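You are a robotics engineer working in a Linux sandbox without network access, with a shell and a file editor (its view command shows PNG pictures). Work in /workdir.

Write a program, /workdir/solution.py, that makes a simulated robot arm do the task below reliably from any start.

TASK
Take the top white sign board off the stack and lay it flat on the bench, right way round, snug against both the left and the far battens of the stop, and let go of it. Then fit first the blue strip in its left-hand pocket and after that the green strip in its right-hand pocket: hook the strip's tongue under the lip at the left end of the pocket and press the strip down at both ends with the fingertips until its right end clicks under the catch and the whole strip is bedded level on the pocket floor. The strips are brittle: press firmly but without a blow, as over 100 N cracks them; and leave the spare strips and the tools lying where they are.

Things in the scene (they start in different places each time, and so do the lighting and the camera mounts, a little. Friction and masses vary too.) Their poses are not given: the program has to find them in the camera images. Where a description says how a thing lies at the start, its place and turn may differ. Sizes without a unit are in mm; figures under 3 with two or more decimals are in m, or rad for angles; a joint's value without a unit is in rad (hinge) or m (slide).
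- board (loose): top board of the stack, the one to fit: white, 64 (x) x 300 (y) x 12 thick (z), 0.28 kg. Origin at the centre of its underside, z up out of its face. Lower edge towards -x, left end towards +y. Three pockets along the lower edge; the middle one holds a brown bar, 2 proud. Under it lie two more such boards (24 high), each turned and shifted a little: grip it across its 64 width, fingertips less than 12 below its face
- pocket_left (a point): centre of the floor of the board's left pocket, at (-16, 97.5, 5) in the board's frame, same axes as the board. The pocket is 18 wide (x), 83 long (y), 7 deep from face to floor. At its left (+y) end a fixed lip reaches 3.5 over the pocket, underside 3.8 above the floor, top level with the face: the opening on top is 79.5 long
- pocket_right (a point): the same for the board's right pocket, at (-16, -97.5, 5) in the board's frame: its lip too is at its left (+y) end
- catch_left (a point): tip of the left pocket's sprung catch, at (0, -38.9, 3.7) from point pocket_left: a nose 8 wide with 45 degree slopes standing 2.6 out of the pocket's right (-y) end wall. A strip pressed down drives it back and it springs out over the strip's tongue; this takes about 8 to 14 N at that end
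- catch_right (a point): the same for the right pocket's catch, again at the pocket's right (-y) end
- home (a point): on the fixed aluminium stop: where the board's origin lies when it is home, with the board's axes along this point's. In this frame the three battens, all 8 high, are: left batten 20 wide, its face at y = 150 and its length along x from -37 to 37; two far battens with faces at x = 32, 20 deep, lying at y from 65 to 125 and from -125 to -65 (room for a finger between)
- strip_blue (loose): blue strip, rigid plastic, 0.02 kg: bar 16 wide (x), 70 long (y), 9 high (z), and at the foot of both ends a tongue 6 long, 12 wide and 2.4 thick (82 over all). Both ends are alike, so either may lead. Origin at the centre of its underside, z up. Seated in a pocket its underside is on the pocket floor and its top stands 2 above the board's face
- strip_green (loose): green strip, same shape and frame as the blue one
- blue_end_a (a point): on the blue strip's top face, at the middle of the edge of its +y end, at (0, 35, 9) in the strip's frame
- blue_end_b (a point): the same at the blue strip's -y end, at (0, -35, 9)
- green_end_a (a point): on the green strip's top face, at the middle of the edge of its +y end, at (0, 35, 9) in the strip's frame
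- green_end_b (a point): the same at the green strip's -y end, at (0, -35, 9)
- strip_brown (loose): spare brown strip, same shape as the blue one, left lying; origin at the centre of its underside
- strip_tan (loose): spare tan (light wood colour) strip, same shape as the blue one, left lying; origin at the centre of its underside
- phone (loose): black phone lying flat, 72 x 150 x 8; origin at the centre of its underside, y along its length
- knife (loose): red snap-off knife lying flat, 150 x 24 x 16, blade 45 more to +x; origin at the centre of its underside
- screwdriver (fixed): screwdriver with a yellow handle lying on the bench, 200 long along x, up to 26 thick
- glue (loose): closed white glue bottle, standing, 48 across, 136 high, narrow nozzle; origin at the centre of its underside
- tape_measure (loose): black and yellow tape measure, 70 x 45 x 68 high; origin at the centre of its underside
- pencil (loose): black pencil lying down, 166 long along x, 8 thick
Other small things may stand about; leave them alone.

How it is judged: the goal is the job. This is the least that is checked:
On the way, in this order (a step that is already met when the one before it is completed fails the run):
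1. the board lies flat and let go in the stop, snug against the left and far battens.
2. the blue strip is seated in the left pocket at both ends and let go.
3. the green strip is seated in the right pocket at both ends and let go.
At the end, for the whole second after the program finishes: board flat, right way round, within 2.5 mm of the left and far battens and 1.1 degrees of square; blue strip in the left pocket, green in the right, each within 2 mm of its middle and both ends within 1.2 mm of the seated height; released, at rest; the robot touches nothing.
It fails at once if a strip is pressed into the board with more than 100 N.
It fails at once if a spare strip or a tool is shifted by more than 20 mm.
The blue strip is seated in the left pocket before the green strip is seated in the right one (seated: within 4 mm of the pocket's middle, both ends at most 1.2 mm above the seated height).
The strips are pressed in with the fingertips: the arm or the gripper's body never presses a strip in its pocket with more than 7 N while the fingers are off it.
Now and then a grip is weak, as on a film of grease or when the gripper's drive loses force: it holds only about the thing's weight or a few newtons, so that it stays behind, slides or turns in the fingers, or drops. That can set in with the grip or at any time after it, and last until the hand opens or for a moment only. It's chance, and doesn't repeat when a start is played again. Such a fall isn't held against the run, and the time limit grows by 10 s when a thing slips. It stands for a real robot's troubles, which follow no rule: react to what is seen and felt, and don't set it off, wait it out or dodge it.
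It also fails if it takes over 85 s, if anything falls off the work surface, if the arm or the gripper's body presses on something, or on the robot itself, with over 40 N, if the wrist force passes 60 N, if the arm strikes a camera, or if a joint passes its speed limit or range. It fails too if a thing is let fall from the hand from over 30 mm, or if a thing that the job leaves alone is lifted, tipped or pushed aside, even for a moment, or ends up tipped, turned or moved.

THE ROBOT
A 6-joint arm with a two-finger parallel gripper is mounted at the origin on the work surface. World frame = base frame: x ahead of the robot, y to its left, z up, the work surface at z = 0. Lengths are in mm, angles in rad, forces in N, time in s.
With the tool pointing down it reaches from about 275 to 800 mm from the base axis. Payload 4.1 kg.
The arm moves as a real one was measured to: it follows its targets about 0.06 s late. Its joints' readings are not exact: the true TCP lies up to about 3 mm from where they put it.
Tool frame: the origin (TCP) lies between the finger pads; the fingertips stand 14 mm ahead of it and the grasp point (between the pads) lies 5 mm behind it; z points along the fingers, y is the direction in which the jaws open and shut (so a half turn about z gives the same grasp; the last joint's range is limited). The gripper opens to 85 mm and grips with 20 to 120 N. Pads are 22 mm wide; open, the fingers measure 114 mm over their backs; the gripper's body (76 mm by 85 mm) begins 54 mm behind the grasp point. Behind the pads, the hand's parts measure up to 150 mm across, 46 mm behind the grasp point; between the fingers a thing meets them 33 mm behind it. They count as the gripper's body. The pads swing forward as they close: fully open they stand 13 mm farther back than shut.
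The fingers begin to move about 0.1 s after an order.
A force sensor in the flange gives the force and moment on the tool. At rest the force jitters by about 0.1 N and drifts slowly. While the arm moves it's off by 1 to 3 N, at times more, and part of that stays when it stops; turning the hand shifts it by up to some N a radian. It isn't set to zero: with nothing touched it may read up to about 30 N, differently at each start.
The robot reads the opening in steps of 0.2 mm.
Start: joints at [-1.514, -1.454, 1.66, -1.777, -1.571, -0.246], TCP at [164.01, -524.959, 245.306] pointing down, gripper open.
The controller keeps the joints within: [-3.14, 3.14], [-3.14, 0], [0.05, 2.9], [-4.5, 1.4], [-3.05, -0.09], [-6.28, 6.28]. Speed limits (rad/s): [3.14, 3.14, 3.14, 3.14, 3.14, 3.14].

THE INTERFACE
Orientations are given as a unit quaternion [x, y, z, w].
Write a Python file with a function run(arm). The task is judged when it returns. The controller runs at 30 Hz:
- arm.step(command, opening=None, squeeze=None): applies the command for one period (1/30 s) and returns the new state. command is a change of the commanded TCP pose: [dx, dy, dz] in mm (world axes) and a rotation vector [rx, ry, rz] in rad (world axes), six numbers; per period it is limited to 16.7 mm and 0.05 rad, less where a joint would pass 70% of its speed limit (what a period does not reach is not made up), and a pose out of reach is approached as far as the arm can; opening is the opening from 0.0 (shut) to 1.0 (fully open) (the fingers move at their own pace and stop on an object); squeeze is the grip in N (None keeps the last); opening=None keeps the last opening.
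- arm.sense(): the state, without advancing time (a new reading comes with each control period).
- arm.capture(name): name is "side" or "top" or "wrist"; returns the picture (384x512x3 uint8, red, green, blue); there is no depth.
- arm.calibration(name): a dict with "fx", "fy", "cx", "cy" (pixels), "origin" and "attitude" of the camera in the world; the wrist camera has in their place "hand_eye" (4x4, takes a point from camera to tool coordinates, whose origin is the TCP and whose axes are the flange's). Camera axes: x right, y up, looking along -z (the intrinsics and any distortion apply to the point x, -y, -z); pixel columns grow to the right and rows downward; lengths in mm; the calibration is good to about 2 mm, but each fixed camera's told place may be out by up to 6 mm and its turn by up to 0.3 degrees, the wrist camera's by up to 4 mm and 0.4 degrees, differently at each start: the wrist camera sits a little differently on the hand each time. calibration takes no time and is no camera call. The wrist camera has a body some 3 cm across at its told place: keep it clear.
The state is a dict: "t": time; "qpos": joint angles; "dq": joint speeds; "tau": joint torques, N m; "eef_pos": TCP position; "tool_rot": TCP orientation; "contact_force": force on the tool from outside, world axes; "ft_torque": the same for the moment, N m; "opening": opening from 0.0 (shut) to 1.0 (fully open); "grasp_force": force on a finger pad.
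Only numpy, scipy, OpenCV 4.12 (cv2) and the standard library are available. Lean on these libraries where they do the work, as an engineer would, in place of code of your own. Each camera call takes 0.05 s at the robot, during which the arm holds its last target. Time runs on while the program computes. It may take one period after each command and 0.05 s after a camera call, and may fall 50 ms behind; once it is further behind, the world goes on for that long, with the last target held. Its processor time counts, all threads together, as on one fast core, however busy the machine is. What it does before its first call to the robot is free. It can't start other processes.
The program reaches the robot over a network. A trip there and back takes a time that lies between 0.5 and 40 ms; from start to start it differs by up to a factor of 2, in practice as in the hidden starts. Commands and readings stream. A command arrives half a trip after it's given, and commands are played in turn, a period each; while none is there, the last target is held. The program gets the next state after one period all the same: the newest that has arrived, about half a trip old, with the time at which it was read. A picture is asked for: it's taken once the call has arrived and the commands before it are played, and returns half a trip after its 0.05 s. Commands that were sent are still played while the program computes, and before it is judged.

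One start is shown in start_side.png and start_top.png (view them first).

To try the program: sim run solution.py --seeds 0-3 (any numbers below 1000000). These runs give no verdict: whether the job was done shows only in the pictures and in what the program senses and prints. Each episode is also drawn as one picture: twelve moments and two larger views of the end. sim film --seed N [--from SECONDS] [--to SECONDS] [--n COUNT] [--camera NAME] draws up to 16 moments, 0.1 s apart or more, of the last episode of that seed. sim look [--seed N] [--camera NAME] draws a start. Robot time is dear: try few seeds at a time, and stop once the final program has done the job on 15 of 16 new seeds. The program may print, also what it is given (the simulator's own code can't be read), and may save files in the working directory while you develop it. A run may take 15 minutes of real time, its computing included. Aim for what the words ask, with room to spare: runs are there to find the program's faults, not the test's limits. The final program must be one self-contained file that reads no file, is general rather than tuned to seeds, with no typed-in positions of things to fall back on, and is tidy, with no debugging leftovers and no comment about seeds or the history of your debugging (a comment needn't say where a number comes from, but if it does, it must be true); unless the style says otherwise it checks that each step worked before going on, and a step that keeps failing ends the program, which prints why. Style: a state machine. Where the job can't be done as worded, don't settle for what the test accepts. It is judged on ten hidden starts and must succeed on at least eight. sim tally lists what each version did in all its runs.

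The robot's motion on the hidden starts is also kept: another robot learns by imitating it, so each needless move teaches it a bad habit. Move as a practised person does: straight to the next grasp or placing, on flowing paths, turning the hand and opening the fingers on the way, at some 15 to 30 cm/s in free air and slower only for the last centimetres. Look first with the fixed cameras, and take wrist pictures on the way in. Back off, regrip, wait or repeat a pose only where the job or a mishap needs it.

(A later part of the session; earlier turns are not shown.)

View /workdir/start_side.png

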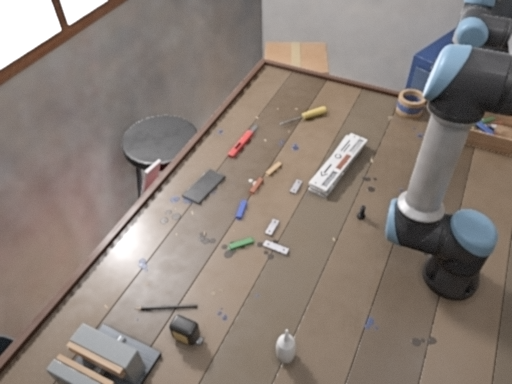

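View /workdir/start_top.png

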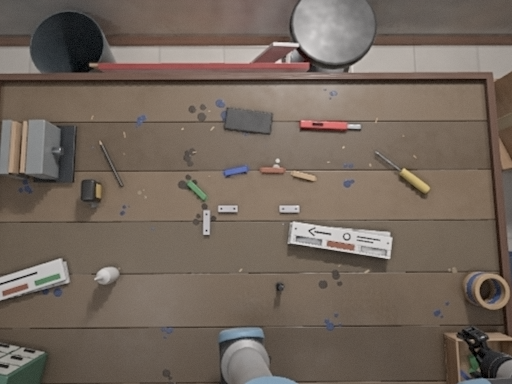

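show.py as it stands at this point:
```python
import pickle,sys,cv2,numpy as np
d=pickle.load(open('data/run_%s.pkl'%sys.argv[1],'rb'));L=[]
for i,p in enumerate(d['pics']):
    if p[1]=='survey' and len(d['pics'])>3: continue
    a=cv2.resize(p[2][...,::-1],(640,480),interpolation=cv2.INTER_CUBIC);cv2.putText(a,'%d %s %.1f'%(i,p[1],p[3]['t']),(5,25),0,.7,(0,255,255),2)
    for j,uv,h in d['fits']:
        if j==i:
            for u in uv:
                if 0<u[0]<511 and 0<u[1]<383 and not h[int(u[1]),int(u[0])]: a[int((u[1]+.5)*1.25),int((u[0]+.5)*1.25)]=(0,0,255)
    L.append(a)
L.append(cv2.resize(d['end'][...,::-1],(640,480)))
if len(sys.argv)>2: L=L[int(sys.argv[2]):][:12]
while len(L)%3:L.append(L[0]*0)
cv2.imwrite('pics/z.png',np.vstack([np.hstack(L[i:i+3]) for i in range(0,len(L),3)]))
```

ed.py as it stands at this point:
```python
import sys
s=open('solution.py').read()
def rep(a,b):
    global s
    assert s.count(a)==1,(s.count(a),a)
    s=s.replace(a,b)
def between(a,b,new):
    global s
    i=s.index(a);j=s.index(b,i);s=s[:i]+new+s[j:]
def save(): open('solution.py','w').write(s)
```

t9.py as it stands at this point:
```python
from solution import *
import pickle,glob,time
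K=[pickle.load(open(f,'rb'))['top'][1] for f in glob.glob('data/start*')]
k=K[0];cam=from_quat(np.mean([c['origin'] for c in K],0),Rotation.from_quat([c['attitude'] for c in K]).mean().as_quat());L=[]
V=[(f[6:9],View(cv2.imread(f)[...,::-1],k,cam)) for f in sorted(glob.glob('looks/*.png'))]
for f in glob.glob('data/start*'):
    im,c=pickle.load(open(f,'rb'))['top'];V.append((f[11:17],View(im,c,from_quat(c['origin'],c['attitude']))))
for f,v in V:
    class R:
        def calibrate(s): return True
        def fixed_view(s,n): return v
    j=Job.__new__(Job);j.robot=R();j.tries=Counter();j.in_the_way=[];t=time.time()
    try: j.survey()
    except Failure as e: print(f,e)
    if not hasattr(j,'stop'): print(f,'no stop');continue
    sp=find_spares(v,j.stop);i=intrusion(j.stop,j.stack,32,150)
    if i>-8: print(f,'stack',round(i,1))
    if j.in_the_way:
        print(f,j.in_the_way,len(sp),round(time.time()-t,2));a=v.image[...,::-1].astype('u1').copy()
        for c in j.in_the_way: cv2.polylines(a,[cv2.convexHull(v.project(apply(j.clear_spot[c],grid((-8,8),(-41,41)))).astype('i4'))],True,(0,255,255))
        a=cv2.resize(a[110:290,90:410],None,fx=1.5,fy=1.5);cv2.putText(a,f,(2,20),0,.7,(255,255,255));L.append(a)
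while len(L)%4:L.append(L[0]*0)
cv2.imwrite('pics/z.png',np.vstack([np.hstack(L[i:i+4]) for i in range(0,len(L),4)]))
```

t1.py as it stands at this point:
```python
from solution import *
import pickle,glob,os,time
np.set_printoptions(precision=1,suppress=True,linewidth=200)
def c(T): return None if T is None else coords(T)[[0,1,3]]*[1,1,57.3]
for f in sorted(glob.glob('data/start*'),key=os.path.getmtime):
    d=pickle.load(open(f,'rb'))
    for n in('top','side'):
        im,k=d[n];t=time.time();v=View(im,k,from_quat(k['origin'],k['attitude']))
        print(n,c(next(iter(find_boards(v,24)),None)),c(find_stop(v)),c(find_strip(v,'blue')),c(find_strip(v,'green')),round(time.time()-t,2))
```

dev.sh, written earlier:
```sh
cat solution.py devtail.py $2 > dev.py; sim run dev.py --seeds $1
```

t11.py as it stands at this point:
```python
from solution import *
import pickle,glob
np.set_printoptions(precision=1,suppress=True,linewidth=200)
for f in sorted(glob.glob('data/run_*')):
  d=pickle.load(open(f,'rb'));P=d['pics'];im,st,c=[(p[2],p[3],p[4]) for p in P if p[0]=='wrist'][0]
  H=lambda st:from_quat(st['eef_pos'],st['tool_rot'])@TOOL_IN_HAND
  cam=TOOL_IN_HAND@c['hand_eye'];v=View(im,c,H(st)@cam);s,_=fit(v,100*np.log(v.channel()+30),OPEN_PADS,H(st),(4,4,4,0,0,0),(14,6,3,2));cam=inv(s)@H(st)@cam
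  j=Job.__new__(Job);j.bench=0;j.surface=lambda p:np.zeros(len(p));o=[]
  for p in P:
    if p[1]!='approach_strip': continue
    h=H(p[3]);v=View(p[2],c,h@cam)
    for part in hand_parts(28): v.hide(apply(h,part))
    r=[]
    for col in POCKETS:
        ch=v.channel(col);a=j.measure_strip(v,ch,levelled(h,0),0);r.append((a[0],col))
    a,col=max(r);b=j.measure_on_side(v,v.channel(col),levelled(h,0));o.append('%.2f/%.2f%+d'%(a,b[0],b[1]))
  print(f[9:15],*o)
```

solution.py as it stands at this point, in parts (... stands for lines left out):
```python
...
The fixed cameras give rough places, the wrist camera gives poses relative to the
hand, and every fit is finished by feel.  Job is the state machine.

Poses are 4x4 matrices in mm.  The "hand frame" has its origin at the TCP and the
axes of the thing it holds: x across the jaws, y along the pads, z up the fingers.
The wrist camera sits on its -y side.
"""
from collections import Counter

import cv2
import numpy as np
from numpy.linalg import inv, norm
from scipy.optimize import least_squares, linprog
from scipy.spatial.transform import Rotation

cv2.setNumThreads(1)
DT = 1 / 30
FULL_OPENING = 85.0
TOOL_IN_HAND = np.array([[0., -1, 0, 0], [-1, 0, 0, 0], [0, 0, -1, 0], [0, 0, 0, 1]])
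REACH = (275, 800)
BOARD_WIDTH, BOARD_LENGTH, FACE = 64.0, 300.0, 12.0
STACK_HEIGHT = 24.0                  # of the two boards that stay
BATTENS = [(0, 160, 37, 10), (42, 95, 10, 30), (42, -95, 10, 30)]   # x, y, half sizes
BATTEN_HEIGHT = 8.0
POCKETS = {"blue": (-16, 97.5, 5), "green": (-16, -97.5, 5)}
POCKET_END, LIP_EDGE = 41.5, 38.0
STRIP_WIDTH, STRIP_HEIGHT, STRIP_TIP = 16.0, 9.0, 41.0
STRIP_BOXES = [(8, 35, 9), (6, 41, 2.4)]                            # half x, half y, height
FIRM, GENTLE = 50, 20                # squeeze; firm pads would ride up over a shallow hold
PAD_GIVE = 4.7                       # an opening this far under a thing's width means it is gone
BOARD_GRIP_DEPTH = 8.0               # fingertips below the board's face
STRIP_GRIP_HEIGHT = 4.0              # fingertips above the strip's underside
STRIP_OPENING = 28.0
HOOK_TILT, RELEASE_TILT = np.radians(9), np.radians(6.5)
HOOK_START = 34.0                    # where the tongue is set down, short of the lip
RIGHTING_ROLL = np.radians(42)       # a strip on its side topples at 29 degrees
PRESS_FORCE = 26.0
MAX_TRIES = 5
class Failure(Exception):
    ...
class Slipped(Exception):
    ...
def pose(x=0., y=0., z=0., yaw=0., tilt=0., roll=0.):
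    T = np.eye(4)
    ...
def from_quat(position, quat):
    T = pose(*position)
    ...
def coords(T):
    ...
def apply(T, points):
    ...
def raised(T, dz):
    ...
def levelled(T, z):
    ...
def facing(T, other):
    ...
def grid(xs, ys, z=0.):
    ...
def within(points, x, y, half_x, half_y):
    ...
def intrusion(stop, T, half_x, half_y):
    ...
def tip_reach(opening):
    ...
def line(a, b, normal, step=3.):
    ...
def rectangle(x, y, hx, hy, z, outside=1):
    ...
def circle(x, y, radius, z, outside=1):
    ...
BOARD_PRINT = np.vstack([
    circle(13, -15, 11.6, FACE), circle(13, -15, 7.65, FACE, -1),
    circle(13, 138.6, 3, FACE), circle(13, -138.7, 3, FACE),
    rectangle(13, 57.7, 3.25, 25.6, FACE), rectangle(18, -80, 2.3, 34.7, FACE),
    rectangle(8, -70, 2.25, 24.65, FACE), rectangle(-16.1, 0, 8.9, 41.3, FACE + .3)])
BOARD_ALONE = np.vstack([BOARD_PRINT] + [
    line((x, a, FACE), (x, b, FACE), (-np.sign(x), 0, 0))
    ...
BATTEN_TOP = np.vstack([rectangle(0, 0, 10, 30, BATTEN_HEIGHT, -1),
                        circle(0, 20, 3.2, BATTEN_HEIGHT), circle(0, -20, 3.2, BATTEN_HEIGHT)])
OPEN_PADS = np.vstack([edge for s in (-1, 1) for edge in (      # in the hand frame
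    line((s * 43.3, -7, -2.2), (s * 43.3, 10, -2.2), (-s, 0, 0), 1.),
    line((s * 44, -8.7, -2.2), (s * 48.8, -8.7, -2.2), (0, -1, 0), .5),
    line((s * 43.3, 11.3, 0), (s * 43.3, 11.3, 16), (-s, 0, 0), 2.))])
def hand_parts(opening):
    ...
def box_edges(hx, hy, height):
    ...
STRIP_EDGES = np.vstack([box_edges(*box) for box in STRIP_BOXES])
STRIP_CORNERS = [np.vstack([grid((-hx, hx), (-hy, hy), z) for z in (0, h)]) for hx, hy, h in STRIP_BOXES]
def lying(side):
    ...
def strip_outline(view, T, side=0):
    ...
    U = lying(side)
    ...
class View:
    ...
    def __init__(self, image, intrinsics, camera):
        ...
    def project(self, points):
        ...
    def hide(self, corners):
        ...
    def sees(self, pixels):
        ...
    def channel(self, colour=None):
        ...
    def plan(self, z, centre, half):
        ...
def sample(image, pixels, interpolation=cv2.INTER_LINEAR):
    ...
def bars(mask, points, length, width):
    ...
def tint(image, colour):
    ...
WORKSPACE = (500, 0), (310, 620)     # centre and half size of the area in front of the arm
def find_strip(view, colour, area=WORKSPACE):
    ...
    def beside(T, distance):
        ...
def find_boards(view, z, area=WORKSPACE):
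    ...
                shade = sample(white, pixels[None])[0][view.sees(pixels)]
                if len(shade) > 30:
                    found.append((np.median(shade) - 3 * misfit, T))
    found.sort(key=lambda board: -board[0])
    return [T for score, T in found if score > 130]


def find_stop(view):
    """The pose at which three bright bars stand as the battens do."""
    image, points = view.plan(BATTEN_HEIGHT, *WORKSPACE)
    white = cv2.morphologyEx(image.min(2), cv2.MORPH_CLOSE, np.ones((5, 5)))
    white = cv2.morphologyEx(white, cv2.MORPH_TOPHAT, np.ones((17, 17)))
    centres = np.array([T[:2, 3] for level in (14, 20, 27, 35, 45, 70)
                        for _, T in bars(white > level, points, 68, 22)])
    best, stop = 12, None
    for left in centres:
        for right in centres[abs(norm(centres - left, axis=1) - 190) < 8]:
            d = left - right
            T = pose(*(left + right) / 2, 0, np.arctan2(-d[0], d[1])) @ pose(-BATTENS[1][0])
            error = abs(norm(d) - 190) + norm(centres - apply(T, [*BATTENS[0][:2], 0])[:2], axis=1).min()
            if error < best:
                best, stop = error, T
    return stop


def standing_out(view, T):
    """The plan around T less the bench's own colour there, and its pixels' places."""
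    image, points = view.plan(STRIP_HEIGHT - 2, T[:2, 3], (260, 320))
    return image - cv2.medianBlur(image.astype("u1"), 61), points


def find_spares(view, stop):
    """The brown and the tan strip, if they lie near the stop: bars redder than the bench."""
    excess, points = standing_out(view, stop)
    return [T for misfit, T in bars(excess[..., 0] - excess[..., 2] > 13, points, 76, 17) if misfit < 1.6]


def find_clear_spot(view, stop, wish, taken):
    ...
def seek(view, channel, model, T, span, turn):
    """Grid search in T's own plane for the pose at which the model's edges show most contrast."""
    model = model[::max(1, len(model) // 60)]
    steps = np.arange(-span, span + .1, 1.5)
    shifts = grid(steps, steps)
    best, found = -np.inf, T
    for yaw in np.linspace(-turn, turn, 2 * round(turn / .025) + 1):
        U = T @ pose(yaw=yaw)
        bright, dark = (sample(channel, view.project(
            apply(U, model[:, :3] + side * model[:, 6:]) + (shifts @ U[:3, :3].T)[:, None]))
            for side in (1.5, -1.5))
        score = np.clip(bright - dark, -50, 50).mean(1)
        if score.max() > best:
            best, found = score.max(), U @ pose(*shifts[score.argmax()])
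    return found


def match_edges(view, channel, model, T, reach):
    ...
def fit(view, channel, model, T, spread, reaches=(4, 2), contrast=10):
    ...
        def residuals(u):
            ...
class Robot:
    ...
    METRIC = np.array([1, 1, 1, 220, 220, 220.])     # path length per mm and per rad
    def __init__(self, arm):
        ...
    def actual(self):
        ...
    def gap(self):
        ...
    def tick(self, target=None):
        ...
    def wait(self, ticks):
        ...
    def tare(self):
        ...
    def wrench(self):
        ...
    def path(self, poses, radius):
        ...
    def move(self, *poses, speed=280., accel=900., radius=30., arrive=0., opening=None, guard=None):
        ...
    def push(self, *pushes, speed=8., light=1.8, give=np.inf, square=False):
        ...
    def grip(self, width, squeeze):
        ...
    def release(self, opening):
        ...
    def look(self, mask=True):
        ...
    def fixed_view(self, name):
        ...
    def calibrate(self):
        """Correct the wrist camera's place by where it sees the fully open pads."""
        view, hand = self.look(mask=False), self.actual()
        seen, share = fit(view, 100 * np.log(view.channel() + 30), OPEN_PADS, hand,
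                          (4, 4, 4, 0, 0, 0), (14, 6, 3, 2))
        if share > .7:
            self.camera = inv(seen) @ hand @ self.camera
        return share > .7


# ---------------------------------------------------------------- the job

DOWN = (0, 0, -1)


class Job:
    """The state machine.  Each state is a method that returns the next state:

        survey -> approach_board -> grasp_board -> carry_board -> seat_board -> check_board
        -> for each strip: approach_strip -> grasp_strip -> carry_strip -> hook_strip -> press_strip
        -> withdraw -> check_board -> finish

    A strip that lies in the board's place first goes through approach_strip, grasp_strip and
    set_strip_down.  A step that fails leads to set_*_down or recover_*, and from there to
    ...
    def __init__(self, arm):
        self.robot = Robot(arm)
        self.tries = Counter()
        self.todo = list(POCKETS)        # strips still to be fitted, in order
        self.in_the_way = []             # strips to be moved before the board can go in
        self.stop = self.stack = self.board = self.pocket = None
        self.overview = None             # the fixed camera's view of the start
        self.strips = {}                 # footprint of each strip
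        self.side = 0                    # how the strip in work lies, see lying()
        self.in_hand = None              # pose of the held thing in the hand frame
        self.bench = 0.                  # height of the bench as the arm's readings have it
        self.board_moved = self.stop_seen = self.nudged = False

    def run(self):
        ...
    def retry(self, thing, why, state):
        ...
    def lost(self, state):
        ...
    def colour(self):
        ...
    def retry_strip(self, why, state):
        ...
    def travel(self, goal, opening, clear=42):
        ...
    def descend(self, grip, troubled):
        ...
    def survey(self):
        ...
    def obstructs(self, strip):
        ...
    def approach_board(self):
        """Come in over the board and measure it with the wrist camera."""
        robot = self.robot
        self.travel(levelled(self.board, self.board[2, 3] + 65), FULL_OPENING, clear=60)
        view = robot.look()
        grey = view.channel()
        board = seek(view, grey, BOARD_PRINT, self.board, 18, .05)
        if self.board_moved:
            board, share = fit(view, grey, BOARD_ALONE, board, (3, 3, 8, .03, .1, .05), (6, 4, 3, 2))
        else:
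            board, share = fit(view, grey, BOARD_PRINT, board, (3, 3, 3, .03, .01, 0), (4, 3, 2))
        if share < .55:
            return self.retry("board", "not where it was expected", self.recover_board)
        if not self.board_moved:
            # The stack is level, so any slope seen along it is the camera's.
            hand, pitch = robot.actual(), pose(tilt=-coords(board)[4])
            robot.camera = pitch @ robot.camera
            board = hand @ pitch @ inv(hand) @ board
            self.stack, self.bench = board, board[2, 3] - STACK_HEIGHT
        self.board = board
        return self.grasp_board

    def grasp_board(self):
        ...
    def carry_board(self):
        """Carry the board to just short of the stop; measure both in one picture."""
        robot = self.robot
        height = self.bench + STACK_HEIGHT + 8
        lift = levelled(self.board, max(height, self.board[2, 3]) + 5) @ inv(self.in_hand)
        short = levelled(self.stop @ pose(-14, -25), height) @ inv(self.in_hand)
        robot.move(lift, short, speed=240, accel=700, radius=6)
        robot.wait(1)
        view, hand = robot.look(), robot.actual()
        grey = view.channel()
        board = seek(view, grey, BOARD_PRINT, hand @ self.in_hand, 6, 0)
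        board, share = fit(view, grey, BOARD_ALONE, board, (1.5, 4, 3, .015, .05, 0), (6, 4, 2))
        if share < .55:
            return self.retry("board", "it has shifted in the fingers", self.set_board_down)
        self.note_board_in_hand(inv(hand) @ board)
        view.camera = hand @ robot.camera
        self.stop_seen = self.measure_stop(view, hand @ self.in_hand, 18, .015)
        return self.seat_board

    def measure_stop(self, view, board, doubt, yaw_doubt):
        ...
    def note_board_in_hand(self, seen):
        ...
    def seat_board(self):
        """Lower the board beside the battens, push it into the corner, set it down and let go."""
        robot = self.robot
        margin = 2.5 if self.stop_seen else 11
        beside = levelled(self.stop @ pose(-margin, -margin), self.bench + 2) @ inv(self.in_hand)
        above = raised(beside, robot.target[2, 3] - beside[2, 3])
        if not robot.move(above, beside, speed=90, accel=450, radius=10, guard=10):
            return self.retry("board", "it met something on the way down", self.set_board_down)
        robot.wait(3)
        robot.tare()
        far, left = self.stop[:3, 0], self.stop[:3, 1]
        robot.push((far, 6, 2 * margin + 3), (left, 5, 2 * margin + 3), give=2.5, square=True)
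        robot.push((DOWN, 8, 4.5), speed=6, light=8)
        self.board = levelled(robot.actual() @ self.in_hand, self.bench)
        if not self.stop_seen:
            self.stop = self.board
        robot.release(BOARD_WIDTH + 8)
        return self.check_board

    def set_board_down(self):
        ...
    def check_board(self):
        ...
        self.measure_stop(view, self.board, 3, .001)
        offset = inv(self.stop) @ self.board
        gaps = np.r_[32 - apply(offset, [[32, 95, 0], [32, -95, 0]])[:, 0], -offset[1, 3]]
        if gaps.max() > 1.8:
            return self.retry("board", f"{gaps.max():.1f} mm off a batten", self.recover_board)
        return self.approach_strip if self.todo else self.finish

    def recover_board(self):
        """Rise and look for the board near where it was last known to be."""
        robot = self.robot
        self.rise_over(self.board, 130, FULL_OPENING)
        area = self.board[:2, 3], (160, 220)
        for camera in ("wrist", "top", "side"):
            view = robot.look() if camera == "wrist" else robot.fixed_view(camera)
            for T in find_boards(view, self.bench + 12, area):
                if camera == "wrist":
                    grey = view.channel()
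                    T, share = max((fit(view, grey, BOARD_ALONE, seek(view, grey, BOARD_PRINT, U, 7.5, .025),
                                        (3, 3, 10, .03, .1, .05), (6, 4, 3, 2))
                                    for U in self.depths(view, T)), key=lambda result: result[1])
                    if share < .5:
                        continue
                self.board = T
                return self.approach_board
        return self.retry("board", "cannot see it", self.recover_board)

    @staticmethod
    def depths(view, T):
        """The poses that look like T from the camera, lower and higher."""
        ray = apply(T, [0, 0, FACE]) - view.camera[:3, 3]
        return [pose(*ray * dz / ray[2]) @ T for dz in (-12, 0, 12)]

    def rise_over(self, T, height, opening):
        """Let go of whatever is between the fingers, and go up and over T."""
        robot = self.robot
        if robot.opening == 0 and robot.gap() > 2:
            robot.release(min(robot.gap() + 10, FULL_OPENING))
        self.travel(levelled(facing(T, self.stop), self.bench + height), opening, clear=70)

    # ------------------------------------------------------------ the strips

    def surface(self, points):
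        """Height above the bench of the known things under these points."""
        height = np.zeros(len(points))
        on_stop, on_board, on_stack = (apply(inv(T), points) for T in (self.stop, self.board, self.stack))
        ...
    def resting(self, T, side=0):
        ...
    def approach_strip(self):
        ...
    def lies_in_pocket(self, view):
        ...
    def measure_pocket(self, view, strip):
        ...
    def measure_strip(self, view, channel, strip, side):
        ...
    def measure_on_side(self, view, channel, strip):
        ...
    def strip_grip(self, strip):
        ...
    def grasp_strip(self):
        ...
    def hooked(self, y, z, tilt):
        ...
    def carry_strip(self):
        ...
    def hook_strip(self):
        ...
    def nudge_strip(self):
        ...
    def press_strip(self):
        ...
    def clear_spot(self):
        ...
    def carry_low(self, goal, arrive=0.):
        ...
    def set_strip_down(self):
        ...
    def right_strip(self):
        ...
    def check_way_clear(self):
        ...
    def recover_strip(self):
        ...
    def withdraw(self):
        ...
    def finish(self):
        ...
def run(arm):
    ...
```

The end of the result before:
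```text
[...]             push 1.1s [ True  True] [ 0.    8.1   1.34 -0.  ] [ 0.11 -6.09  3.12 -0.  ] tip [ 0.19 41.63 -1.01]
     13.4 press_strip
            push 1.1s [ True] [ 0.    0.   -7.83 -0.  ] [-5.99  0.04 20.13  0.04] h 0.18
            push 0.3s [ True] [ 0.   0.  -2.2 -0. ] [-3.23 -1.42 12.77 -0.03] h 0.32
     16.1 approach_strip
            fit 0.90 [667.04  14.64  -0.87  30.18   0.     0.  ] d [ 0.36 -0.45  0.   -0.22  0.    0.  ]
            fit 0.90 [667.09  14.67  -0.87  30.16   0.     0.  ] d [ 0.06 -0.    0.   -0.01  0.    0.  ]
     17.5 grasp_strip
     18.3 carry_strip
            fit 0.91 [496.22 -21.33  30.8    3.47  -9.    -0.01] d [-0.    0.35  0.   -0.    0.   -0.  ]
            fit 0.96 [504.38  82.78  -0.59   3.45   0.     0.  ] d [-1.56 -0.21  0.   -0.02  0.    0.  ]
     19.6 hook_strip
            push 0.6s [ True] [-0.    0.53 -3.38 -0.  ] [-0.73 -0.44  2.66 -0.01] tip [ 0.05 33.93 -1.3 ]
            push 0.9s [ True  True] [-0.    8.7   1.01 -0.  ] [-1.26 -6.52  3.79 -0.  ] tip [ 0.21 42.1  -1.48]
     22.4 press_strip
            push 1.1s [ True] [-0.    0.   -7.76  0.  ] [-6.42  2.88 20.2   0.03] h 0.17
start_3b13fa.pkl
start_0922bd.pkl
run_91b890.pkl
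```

```bash
cd /workdir; cat > t12.py <<'E'
from solution import *
import pickle,glob
np.set_printoptions(precision=2,suppress=True,linewidth=200)
# replay the final check of each logged run
for f in sorted(glob.glob('data/run_*')):
  d=pickle.load(open(f,'rb'));P=d['pics'];im,st,c=[(p[2],p[3],p[4]) for p in P if p[0]=='wrist'][0]
  H=lambda st:from_quat(st['eef_pos'],st['tool_rot'])@TOOL_IN_HAND
  cam=TOOL_IN_HAND@c['hand_eye'];v=View(im,c,H(st)@cam);s,_=fit(v,100*np.log(v.channel()+30),OPEN_PADS,H(st),(4,4,4,0,0,0),(14,6,3,2));cam=inv(s)@H(st)@cam
  C=[p for p in P if p[1]=='check_board'];o=[]
  if len(C)<2: continue
  B=levelled(H(C[0][3]),0)
  for p in C:
    h=H(p[3]);v=View(p[2],c,h@cam)
    for part in hand_parts(p[3]['opening']*85): v.hide(apply(h,part))
    g=v.channel();b=seek(v,g,BOARD_PRINT,B,6,0);b,s=fit(v,g,BOARD_ALONE,b,(2,2,1,.01,.01,0),(5,3,2))
    for mode in (0,1):
      j=Job.__new__(Job);L=levelled(b,b[2,3]);j.stop=L;j.bench=0 if mode==0 else apply(b,[0,-95,0])[2];j.measure_stop(v,L,3,.001);o.append((inv(j.stop)@L)[:2,3])
    o.append('z%.1f t%.2f |'%(b[2,3],np.degrees(coords(b)[4])))
  print(f[9:15],*o)
E
python3 t12.py; sh dev.sh 203 | sed -n '/seat_board/,$p' | head -50
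```

```text
047903 [ 0.43 -0.09] [ 0.25 -0.08] z-0.6 t0.03 | [ 0.19 -0.3 ] [ 0.2 -0.3] z-0.2 t-0.13 |
06370a [ 0.4 -0. ] [ 0.15 -0.05] z-0.3 t0.33 | [ 0.07 -0.21] [ 0.23 -0.07] z0.6 t0.06 |
105325 [0.32 0.01] [0.21 0.04] z-0.5 t-0.04 | [ 0.03 -0.24] [ 0.14 -0.15] z0.1 t-0.19 |
28f684 [ 0.28 -0.07] [ 0.02 -0.05] z-0.2 t0.41 | [ 0.11 -0.2 ] [ 0.2  -0.11] z0.3 t0.01 |
3d6df7 [ 0.38 -0.1 ] [ 0.17 -0.08] z-0.2 t0.31 | [ 0.06 -0.26] [ 0.23 -0.11] z0.3 t-0.20 |
44b966 [ 0.26 -0.21] [ 0.27 -0.21] z-0.5 t-0.31 | [ 0.21 -0.18] [ 0.4  -0.03] z1.0 t0.19 |
5e9e90 [ 0.34 -0.02] [ 0.36 -0.06] z0.5 t0.09 | [-0.01 -0.29] [ 0.34 -0.  ] z0.8 t-0.18 |
6d50a8 [ 0.43 -0.09] [ 0.15 -0.09] z-0.3 t0.34 | [ 0.14 -0.27] [ 0.28 -0.17] z0.8 t0.22 |
91b890 [ 0.46 -0.06] [ 0.19 -0.07] z-0.6 t0.15 | [ 0.22 -0.13] [ 0.28 -0.08] z0.1 t-0.06 |
a897bd [0.61 0.  ] [0.23 0.01] z-0.8 t0.33 | [ 0.17 -0.17] [ 0.17 -0.17] z0.0 t0.03 |
aec157 [ 0.5  -0.11] [ 0.45 -0.09] z-0.1 t0.12 | [ 0.2  -0.11] [0.31 0.  ] z0.0 t-0.22 |
b01232 [ 0.28 -0.07] [ 0.18 -0.08] z-0.6 t-0.14 | [ 0.21 -0.29] [ 0.29 -0.23] z0.4 t0.05 |
e1ba35 [ 0.52 -0.08] [ 0.39 -0.05] z-0.1 t0.19 | [ 0.11 -0.19] [ 0.3  -0.02] z0.9 t0.13 |
      9.8 seat_board
    board: it met something on the way down
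     10.4 set_board_down
            push 0.0s [ True] [ 0.  0.  0. -0.] [ 1.16  0.86 19.    0.16] 
     10.4 recover_board
            fit 0.77 [593.9    6.68  13.47  -2.77  -0.2   21.66] d [-4.07 -1.7  13.2   0.03 -0.2  21.66]
            fit 0.77 [593.9    6.68  13.47  -2.77  -0.21  21.62] d [-4.07  2.25  1.19  0.03 -0.21 21.62]
            fit 0.69 [592.65   3.    27.57  -2.94  -3.71  26.93] d [-3.63 -0.54  3.29 -0.14 -3.71 26.93]
     11.3 approach_board
            fit 0.78 [593.31   3.67  21.26  -2.93  -3.12  25.79] d [-3.28 -3.06  7.07 -1.23 -2.66  4.1 ]
     12.0 grasp_board
    board: the fingers did not close on it
     14.4 recover_board
            fit 0.69 [588.55   3.6   17.64  -0.26  -2.53  21.3 ] d [-4.14 -3.84 17.36 -0.24 -2.53 21.3 ]
            fit 0.70 [588.5    4.16  17.49   0.15   4.15  21.62] d [-4.23  0.82  5.21  0.17  4.15 21.62]
            fit 0.74 [586.92  -1.46  42.58  -0.16   0.78  31.92] d [-4.36 -2.2  18.3  -0.14  0.78 31.92]
     15.5 approach_board
            fit 0.71 [586.6   -1.42  38.97  -0.2   -0.28  31.93] d [ 1.64  1.49 -3.23 -0.59 -0.88  0.01]
     16.0 grasp_board
    board: the fingers did not close on it
     18.8 recover_board
            fit 0.20 [ 626.82 -190.87   -3.21  176.74   -8.14   -0.5 ] d [ 0.96 -1.47 -3.48  0.61 -8.14 -0.5 ]
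            fit 0.32 [ 613.37 -166.16  -24.35  178.85  -26.5   -12.04] d [  1.88  -8.37 -36.62   1.29 -26.5  -12.04]
            fit 0.30 [ 611.67 -163.17   -1.49  178.92  -17.56  -16.97] d [  2.04  -7.7  -25.77   1.36 -17.56 -16.97]
            fit 0.24 [ 630.19 -191.13   -4.44  177.97   -8.37    1.8 ] d [-2.53 -1.26 -4.71  2.04 -8.37  1.8 ]
            fit 0.30 [ 614.67 -167.41  -24.68  178.89  -24.89   -7.58] d [ -1.02  -6.95 -36.96   1.54 -24.89  -7.58]
            fit 0.26 [ 618.42 -166.39   11.66  179.29   -7.67   10.99] d [ -4.88  -4.57 -12.62   1.93  -7.67  10.99]
            fit 0.74 [589.03   5.34  12.9   -0.23  -0.02  20.32] d [-3.94 -2.19 12.62  0.13 -0.02 20.32]
            fit 0.74 [589.03   5.34  12.9   -0.23  -0.02  20.33] d [-3.85  0.72  0.62  0.13 -0.02 20.33]
            fit 0.66 [587.53   0.72  30.43  -0.36  -2.23  27.53] d [-3.73  0.5   6.15 -0.01 -2.23 27.53]
     19.7 approach_board
            fit 0.79 [588.14   2.54  20.87  -0.37  -3.    25.52] d [-3.59 -2.81  7.17 -1.17 -2.74  5.18]
     20.6 grasp_board
    board: the fingers did not close on it
     22.9 recover_board
            fit 0.25 [ 608.62 -183.72    6.05  178.53  -14.18  -19.  ] d [  5.61  -3.74   5.77   0.86 -14.18 -19.  ]
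            fit 0.31 [ 608.49 -182.48   17.72  178.92  -10.24  -20.95] d [  4.22  -1.31   5.44   1.24 -10.24 -20.95]
            fit 0.31 [ 612.34 -161.11    1.99 -179.25  -19.55  -17.14] d [ -0.33  -7.15 -22.29   3.07 -19.55 -17.14]
            fit 0.75 [581.85   3.24  15.54   3.34   3.19  19.25] d [-3.67 -1.64 15.26  0.02  3.19 19.25]
            fit 0.75 [581.81   3.15  16.22   3.34   3.52  19.73] d [-3.8   0.89  3.94  0.02  3.52 19.73]
            fit 0.72 [581.68   1.76  18.52   3.25  -1.24  18.64] d [-2.59  2.13 -5.75 -0.07 -1.24 18.64]
     24.0 approach_board
            fit 0.81 [581.67   2.22  16.77   3.    -2.37  21.99] d [-0.65 -0.94  1.14 -2.16 -5.13  2.65]
     24.8 grasp_board
     26.9 carry_board
            fit 0.93 [579.43 -10.8   26.44  -1.7    0.71   0.03] d [ 0.01  3.56 -5.6   1.15  0.71  0.  ]
            fit 1.00 [630.37 -86.46   0.28  -3.88   0.     0.  ] d [-0.03  0.45  0.   -1.04  0.    0.  ]
     27.8 seat_board
    board: it met something on the way down
    stopped: gave up on the board after 5 tries: it met something on the way down
```

View /workdir/pics/film_41_202.png

```bash
cd /workdir; python3 show.py 91b890 6
```

View /workdir/pics/z.png

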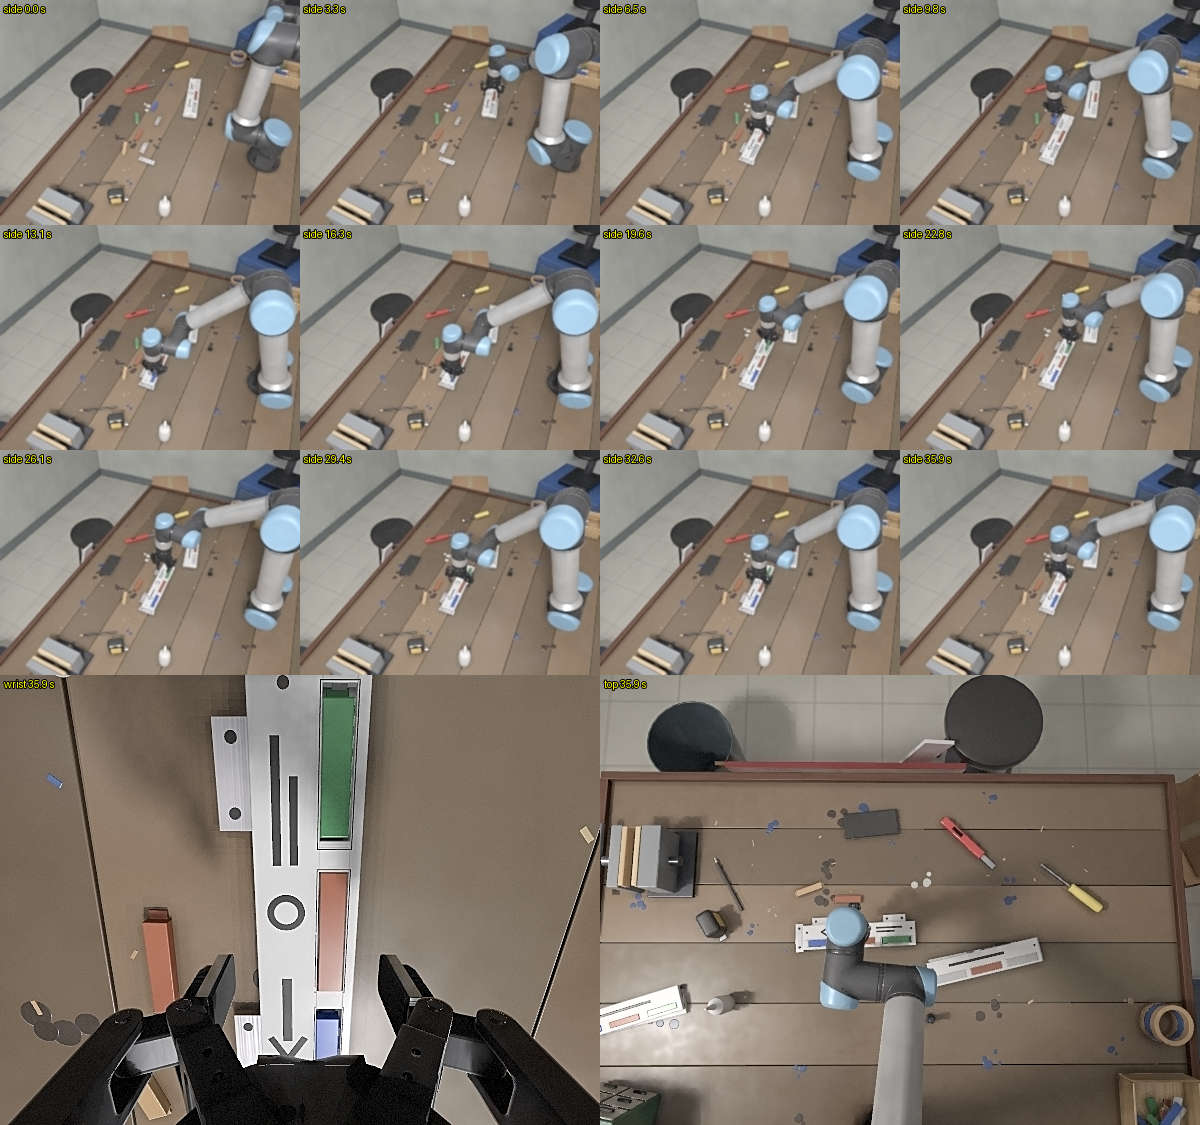

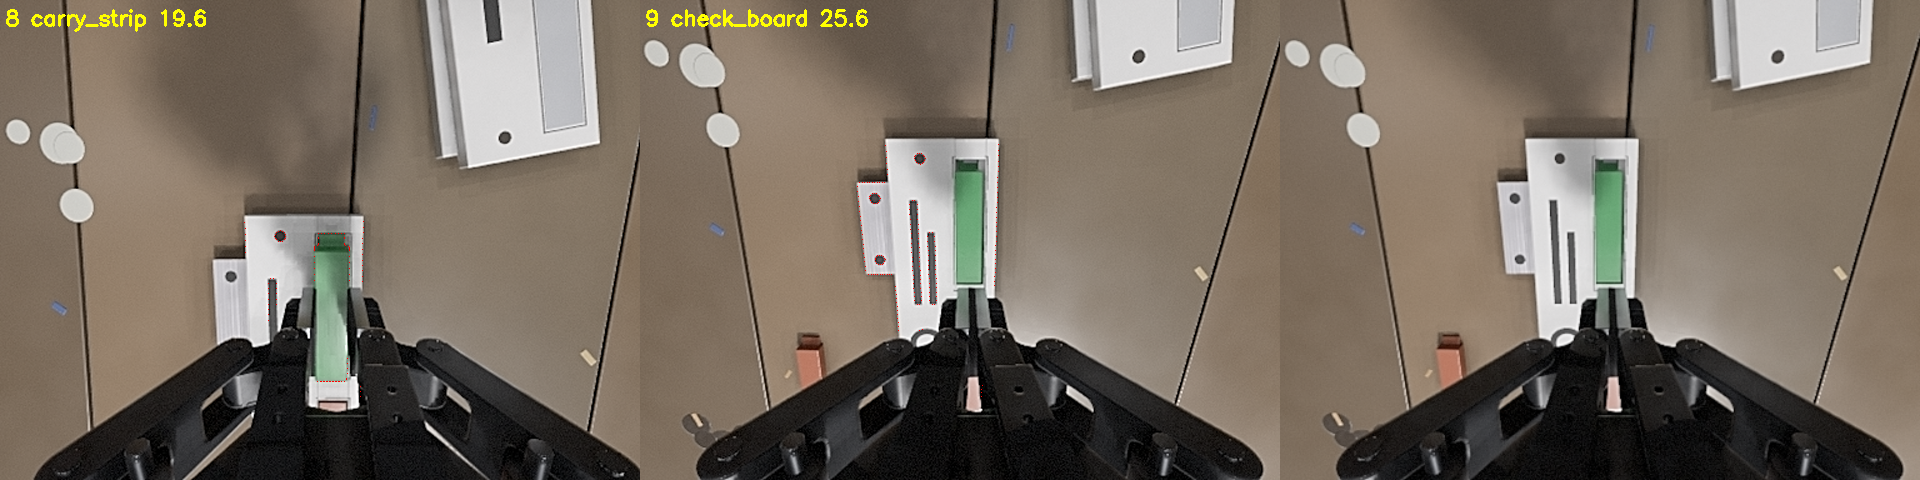

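```bash
cd /workdir; cp solution.py old.py; cat > p9.py <<'E'
from ed import *
rep('''    model = model[::max(1, len(model) // 60)]
    steps = np.arange(-span, span + .1, 1.5)
    shifts = grid(steps, steps)
    best, found = -np.inf, T
    for yaw in np.linspace(-turn, turn, 2 * round(turn / .025) + 1):
''','''    steps = np.arange(-span, span + .1, 1.5)
    shifts, turns = grid(steps, steps), np.linspace(-turn, turn, 2 * round(turn / .025) + 1)
    model = model[view.sees(view.project(apply(T, model[:, :3])))]
    model = model[::1 + len(model) * len(shifts) * len(turns) // 300000]
    best, found = -np.inf, T
    for yaw in turns if len(model) else ():
''')
between("def find_stop","def standing_out",'''def find_stop(view):
    """The pose at which all three battens show bright; any two bright bars propose one."""
    image, points = view.plan(BATTEN_HEIGHT, *WORKSPACE)
    white = cv2.morphologyEx(image.min(2), cv2.MORPH_CLOSE, np.ones((5, 5)))
    white = cv2.morphologyEx(white, cv2.MORPH_TOPHAT, np.ones((17, 17)))
    centres = [T[:2, 3] for level in (14, 20, 27, 35, 45, 70) for _, T in bars(white > level, points, 68, 22)]
    tops = np.array([grid(x + np.linspace(-.7, .7, 5) * hx, y + np.linspace(-.7, .7, 5) * hy, BATTEN_HEIGHT)
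                     for x, y, hx, hy in BATTENS])
    outline = np.vstack([rectangle(*batten, BATTEN_HEIGHT, -1) for batten in BATTENS])
    grey, best, stop = view.image.min(2), .6, None
    for a, b in combinations(np.array(BATTENS)[:, :2], 2):
        for p, q in permutations(centres, 2):
            if abs(np.hypot(*q - p) - np.hypot(*b - a)) > 7:
                continue
            T = pose(*p, 0, np.arctan2(*(b - a)) - np.arctan2(*(q - p))) @ pose(*-a)
            brightness = sample(white, (apply(T, tops) - points[0, 0])[..., :2] / 2)
            if np.percentile(brightness, 30, axis=1).min() > 14:
                T, share = fit(view, grey, outline, T, (3, 3, 0, .03, 0, 0), (2, 1.5))
                if share > best:
                    best, stop = share, T
                if share > .85:
                    return stop
    return stop


''')
rep("from collections import Counter\n","from collections import Counter\nfrom itertools import combinations, permutations\n")
between("    def recover_board","    def rise_over",'''    def recover_board(self):
        """Rise and look for the board near where it was last known to be."""
        robot = self.robot
        self.rise_over(self.board, 130, FULL_OPENING)
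        area, height = (self.board[:2, 3], (160, 220)), self.bench + STACK_HEIGHT / 2
        view = robot.look()
        for guess in [levelled(self.board, height), *find_boards(view, height, area)[:3]]:
            board, share = max((self.measure_board(view, T, 9) for T in self.depths(view, guess)),
                               key=lambda result: result[1])
            if share > .65:
                self.board = board
                return self.approach_board
        for camera in ("top", "side"):
            for board in find_boards(robot.fixed_view(camera), height, area):
                if not self.board_moved or norm(board[:2, 3] - self.stack[:2, 3]) > 25:
                    self.board = board
                    return self.approach_board
        return self.retry("board", "cannot see it", self.recover_board)

    @staticmethod
    def measure_board(view, guess, doubt):
        """Measure a board that may lie at any slope."""
        grey = view.channel()
        return fit(view, grey, BOARD_ALONE, seek(view, grey, BOARD_PRINT, guess, doubt, .025),
                   (3, 3, 8, .03, .1, .05), (6, 4, 3, 2))

    @staticmethod
    def depths(view, T):
        """The poses that look like T from the camera, lower and higher."""
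        ray = apply(T, [0, 0, FACE]) - view.camera[:3, 3]
        return [pose(*ray * dz / ray[2]) @ T for dz in (-12, 0, 12)]

''')
between("        self.travel(levelled(self.board, self.board[2, 3] + 65)","        if share < .55:",'''        self.travel(self.board @ pose(z=65), FULL_OPENING, clear=60)
        view = robot.look()
        if self.board_moved:
            board, share = self.measure_board(view, self.board, 12)
        else:
            grey = view.channel()
            board = seek(view, grey, BOARD_PRINT, self.board, 18, .05)
            board, share = fit(view, grey, BOARD_PRINT, board, (3, 3, 3, .03, .01, 0), (4, 3, 2))
''')
rep("margin = 2.5 if self.stop_seen else 11","margin = (.5 if self.tight else 2.5) if self.stop_seen else 11")
rep('''            return self.retry("board", "it met something on the way down", self.set_board_down)
''','''            robot.move(above, speed=90)
            if self.tight:
                raise Failure("something that must be left alone stands in the board's place")
            self.tight, self.board = True, robot.target @ self.in_hand
            return self.retry("board", "it met something on the way down", self.carry_board)
''')
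rep("robot.push((far, 6, 2 * margin + 3), (left, 5, 2 * margin + 3), give","robot.push((far, 6, 1.5 * margin + 4.5), (left, 5, 1.5 * margin + 4.5), give")
rep("        self.board_moved = self.stop_seen","        self.tight = False               # whether something stands hard by the board's place\n        self.board_moved = self.stop_seen")
save()
E
python3 p9.py; python3 t9.py | grep -v "\['"; python3 t1.py | awk '{print}' | tail -8; python3 t1.py | grep -c None
cat > t13.py <<'E'
import sys,importlib;M=importlib.import_module(sys.argv[1]);globals().update(vars(M))
import pickle,glob
np.set_printoptions(precision=2,suppress=True,linewidth=200);rng=np.random.default_rng(0);R={}
for f in sorted(glob.glob('data/run_*')):
  d=pickle.load(open(f,'rb'));P=d['pics'];im,st,c=[(p[2],p[3],p[4]) for p in P if p[0]=='wrist'][0]
  H=lambda st:from_quat(st['eef_pos'],st['tool_rot'])@TOOL_IN_HAND
  cam=TOOL_IN_HAND@c['hand_eye'];v=View(im,c,H(st)@cam);s,_=fit(v,100*np.log(v.channel()+30),OPEN_PADS,H(st),(4,4,4,0,0,0),(14,6,3,2));cam=inv(s)@H(st)@cam
  def view(p):
    h=H(p[3]);v=View(p[2],c,h@cam)
    for part in hand_parts(p[3]['opening']*85): v.hide(apply(h,part))
    return v,h
  C=[p for p in P if p[1]=='check_board']
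  if len(C)<2: continue
  B=levelled(H(C[0][3]),0)
  A=[p for p in P if p[1]=='approach_board'][0]
  for name,p,T0,sp,tu,mod,spr,er in(('first',C[0],B,6,0,BOARD_ALONE,(2,2,1,.01,.01,0),(2,4,0)),('final',C[-1],B,6,0,BOARD_ALONE,(2,2,1,.01,.01,0),(2,2,0)),('approach',A,levelled(H(A[3]),24),18,.05,BOARD_PRINT,(3,3,3,.03,.01,0),(7,7,.03))):
    v,h=view(p);g=v.channel();o=[]
    for i in range(12):
      e=rng.uniform(-1,1,3)*er;b=seek(v,g,BOARD_PRINT,T0@pose(e[0],e[1],0,e[2]),sp,tu);b,s=fit(v,g,mod,b,spr,(5,3,2));o.append(b[:3,3])
    R.setdefault(name,[]).append(abs(o-np.median(o,0)).max())
for k in R: print(k,np.array(R[k]))
E
python3 t13.py old; python3 t13.py solution
```

```text
top [ 531.4 -240.4    5.1] [404.4 159.6   5.1] [541.9 191.5  99.5] [534.8 270.3  79.1] 0.23
side [ 536.8 -244.     5.6] [410.  154.6   5.2] [544.  187.6  99.9] [538.  267.   78.9] 0.2
top [ 464.1 -402.3    0.2] [424.9 132.3  -6.2] [563.1  66.1   8. ] [ 636.7 -197.6  -13.3] 0.2
side [ 457.7 -396.8    0.9] None [557.2  71.5   8.2] [ 630.4 -194.   -10.5] 1.55
top [ 523.1 -242.1    0.4] [594.7  18.1  -3.6] [531.7 339.1  72.6] [530.6  71.9  38.3] 0.2
side [ 518.8 -251.     0.9] [592.8   8.   -4.2] [531.5 330.3  71.5] [527.3  64.5  36.7] 0.18
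top [ 510.5 -373.7  -13.1] [594.6  26.1  -3.9] [679.3 225.   24.2] [544.7 261.4  44. ] 0.19
side [ 500.7 -363.7  -12.3] [586.   32.4  -4.1] [670.  234.   25.3] [536.2 268.9  44.3] 0.18
2
first [0.01 0.   0.   0.   0.   0.   0.   0.   0.   0.   0.   0.   0.19]
final [0.02 0.01 0.11 0.01 0.01 0.02 0.01 0.01 0.02 0.01 0.01 0.02 0.02]
approach [0.01 0.02 0.01 0.01 0.   0.01 0.   0.02 0.   0.01 0.01 0.01 0.  ]
first [0.01 0.   0.   0.   0.   0.   0.01 0.   0.   0.   0.   0.   0.19]
final [0.02 0.01 0.12 0.01 0.01 0.02 0.01 0.01 0.01 0.02 0.01 0.03 0.02]
approach [0.01 0.01 0.01 0.01 0.   0.01 0.   0.02 0.   0.01 0.01 0.02 0.  ]
Traceback (most recent call last):
  File "/workdir/t9.py", line 20, in <module>
    for c in j.in_the_way: cv2.polylines(a,[cv2.convexHull(v.project(apply(j.clear_spot[c],grid((-8,8),(-41,41)))).astype('i4'))],True,(0,255,255))
                                                                           ~~~~~~~~~~~~^^^
TypeError: 'method' object is not subscriptable
```

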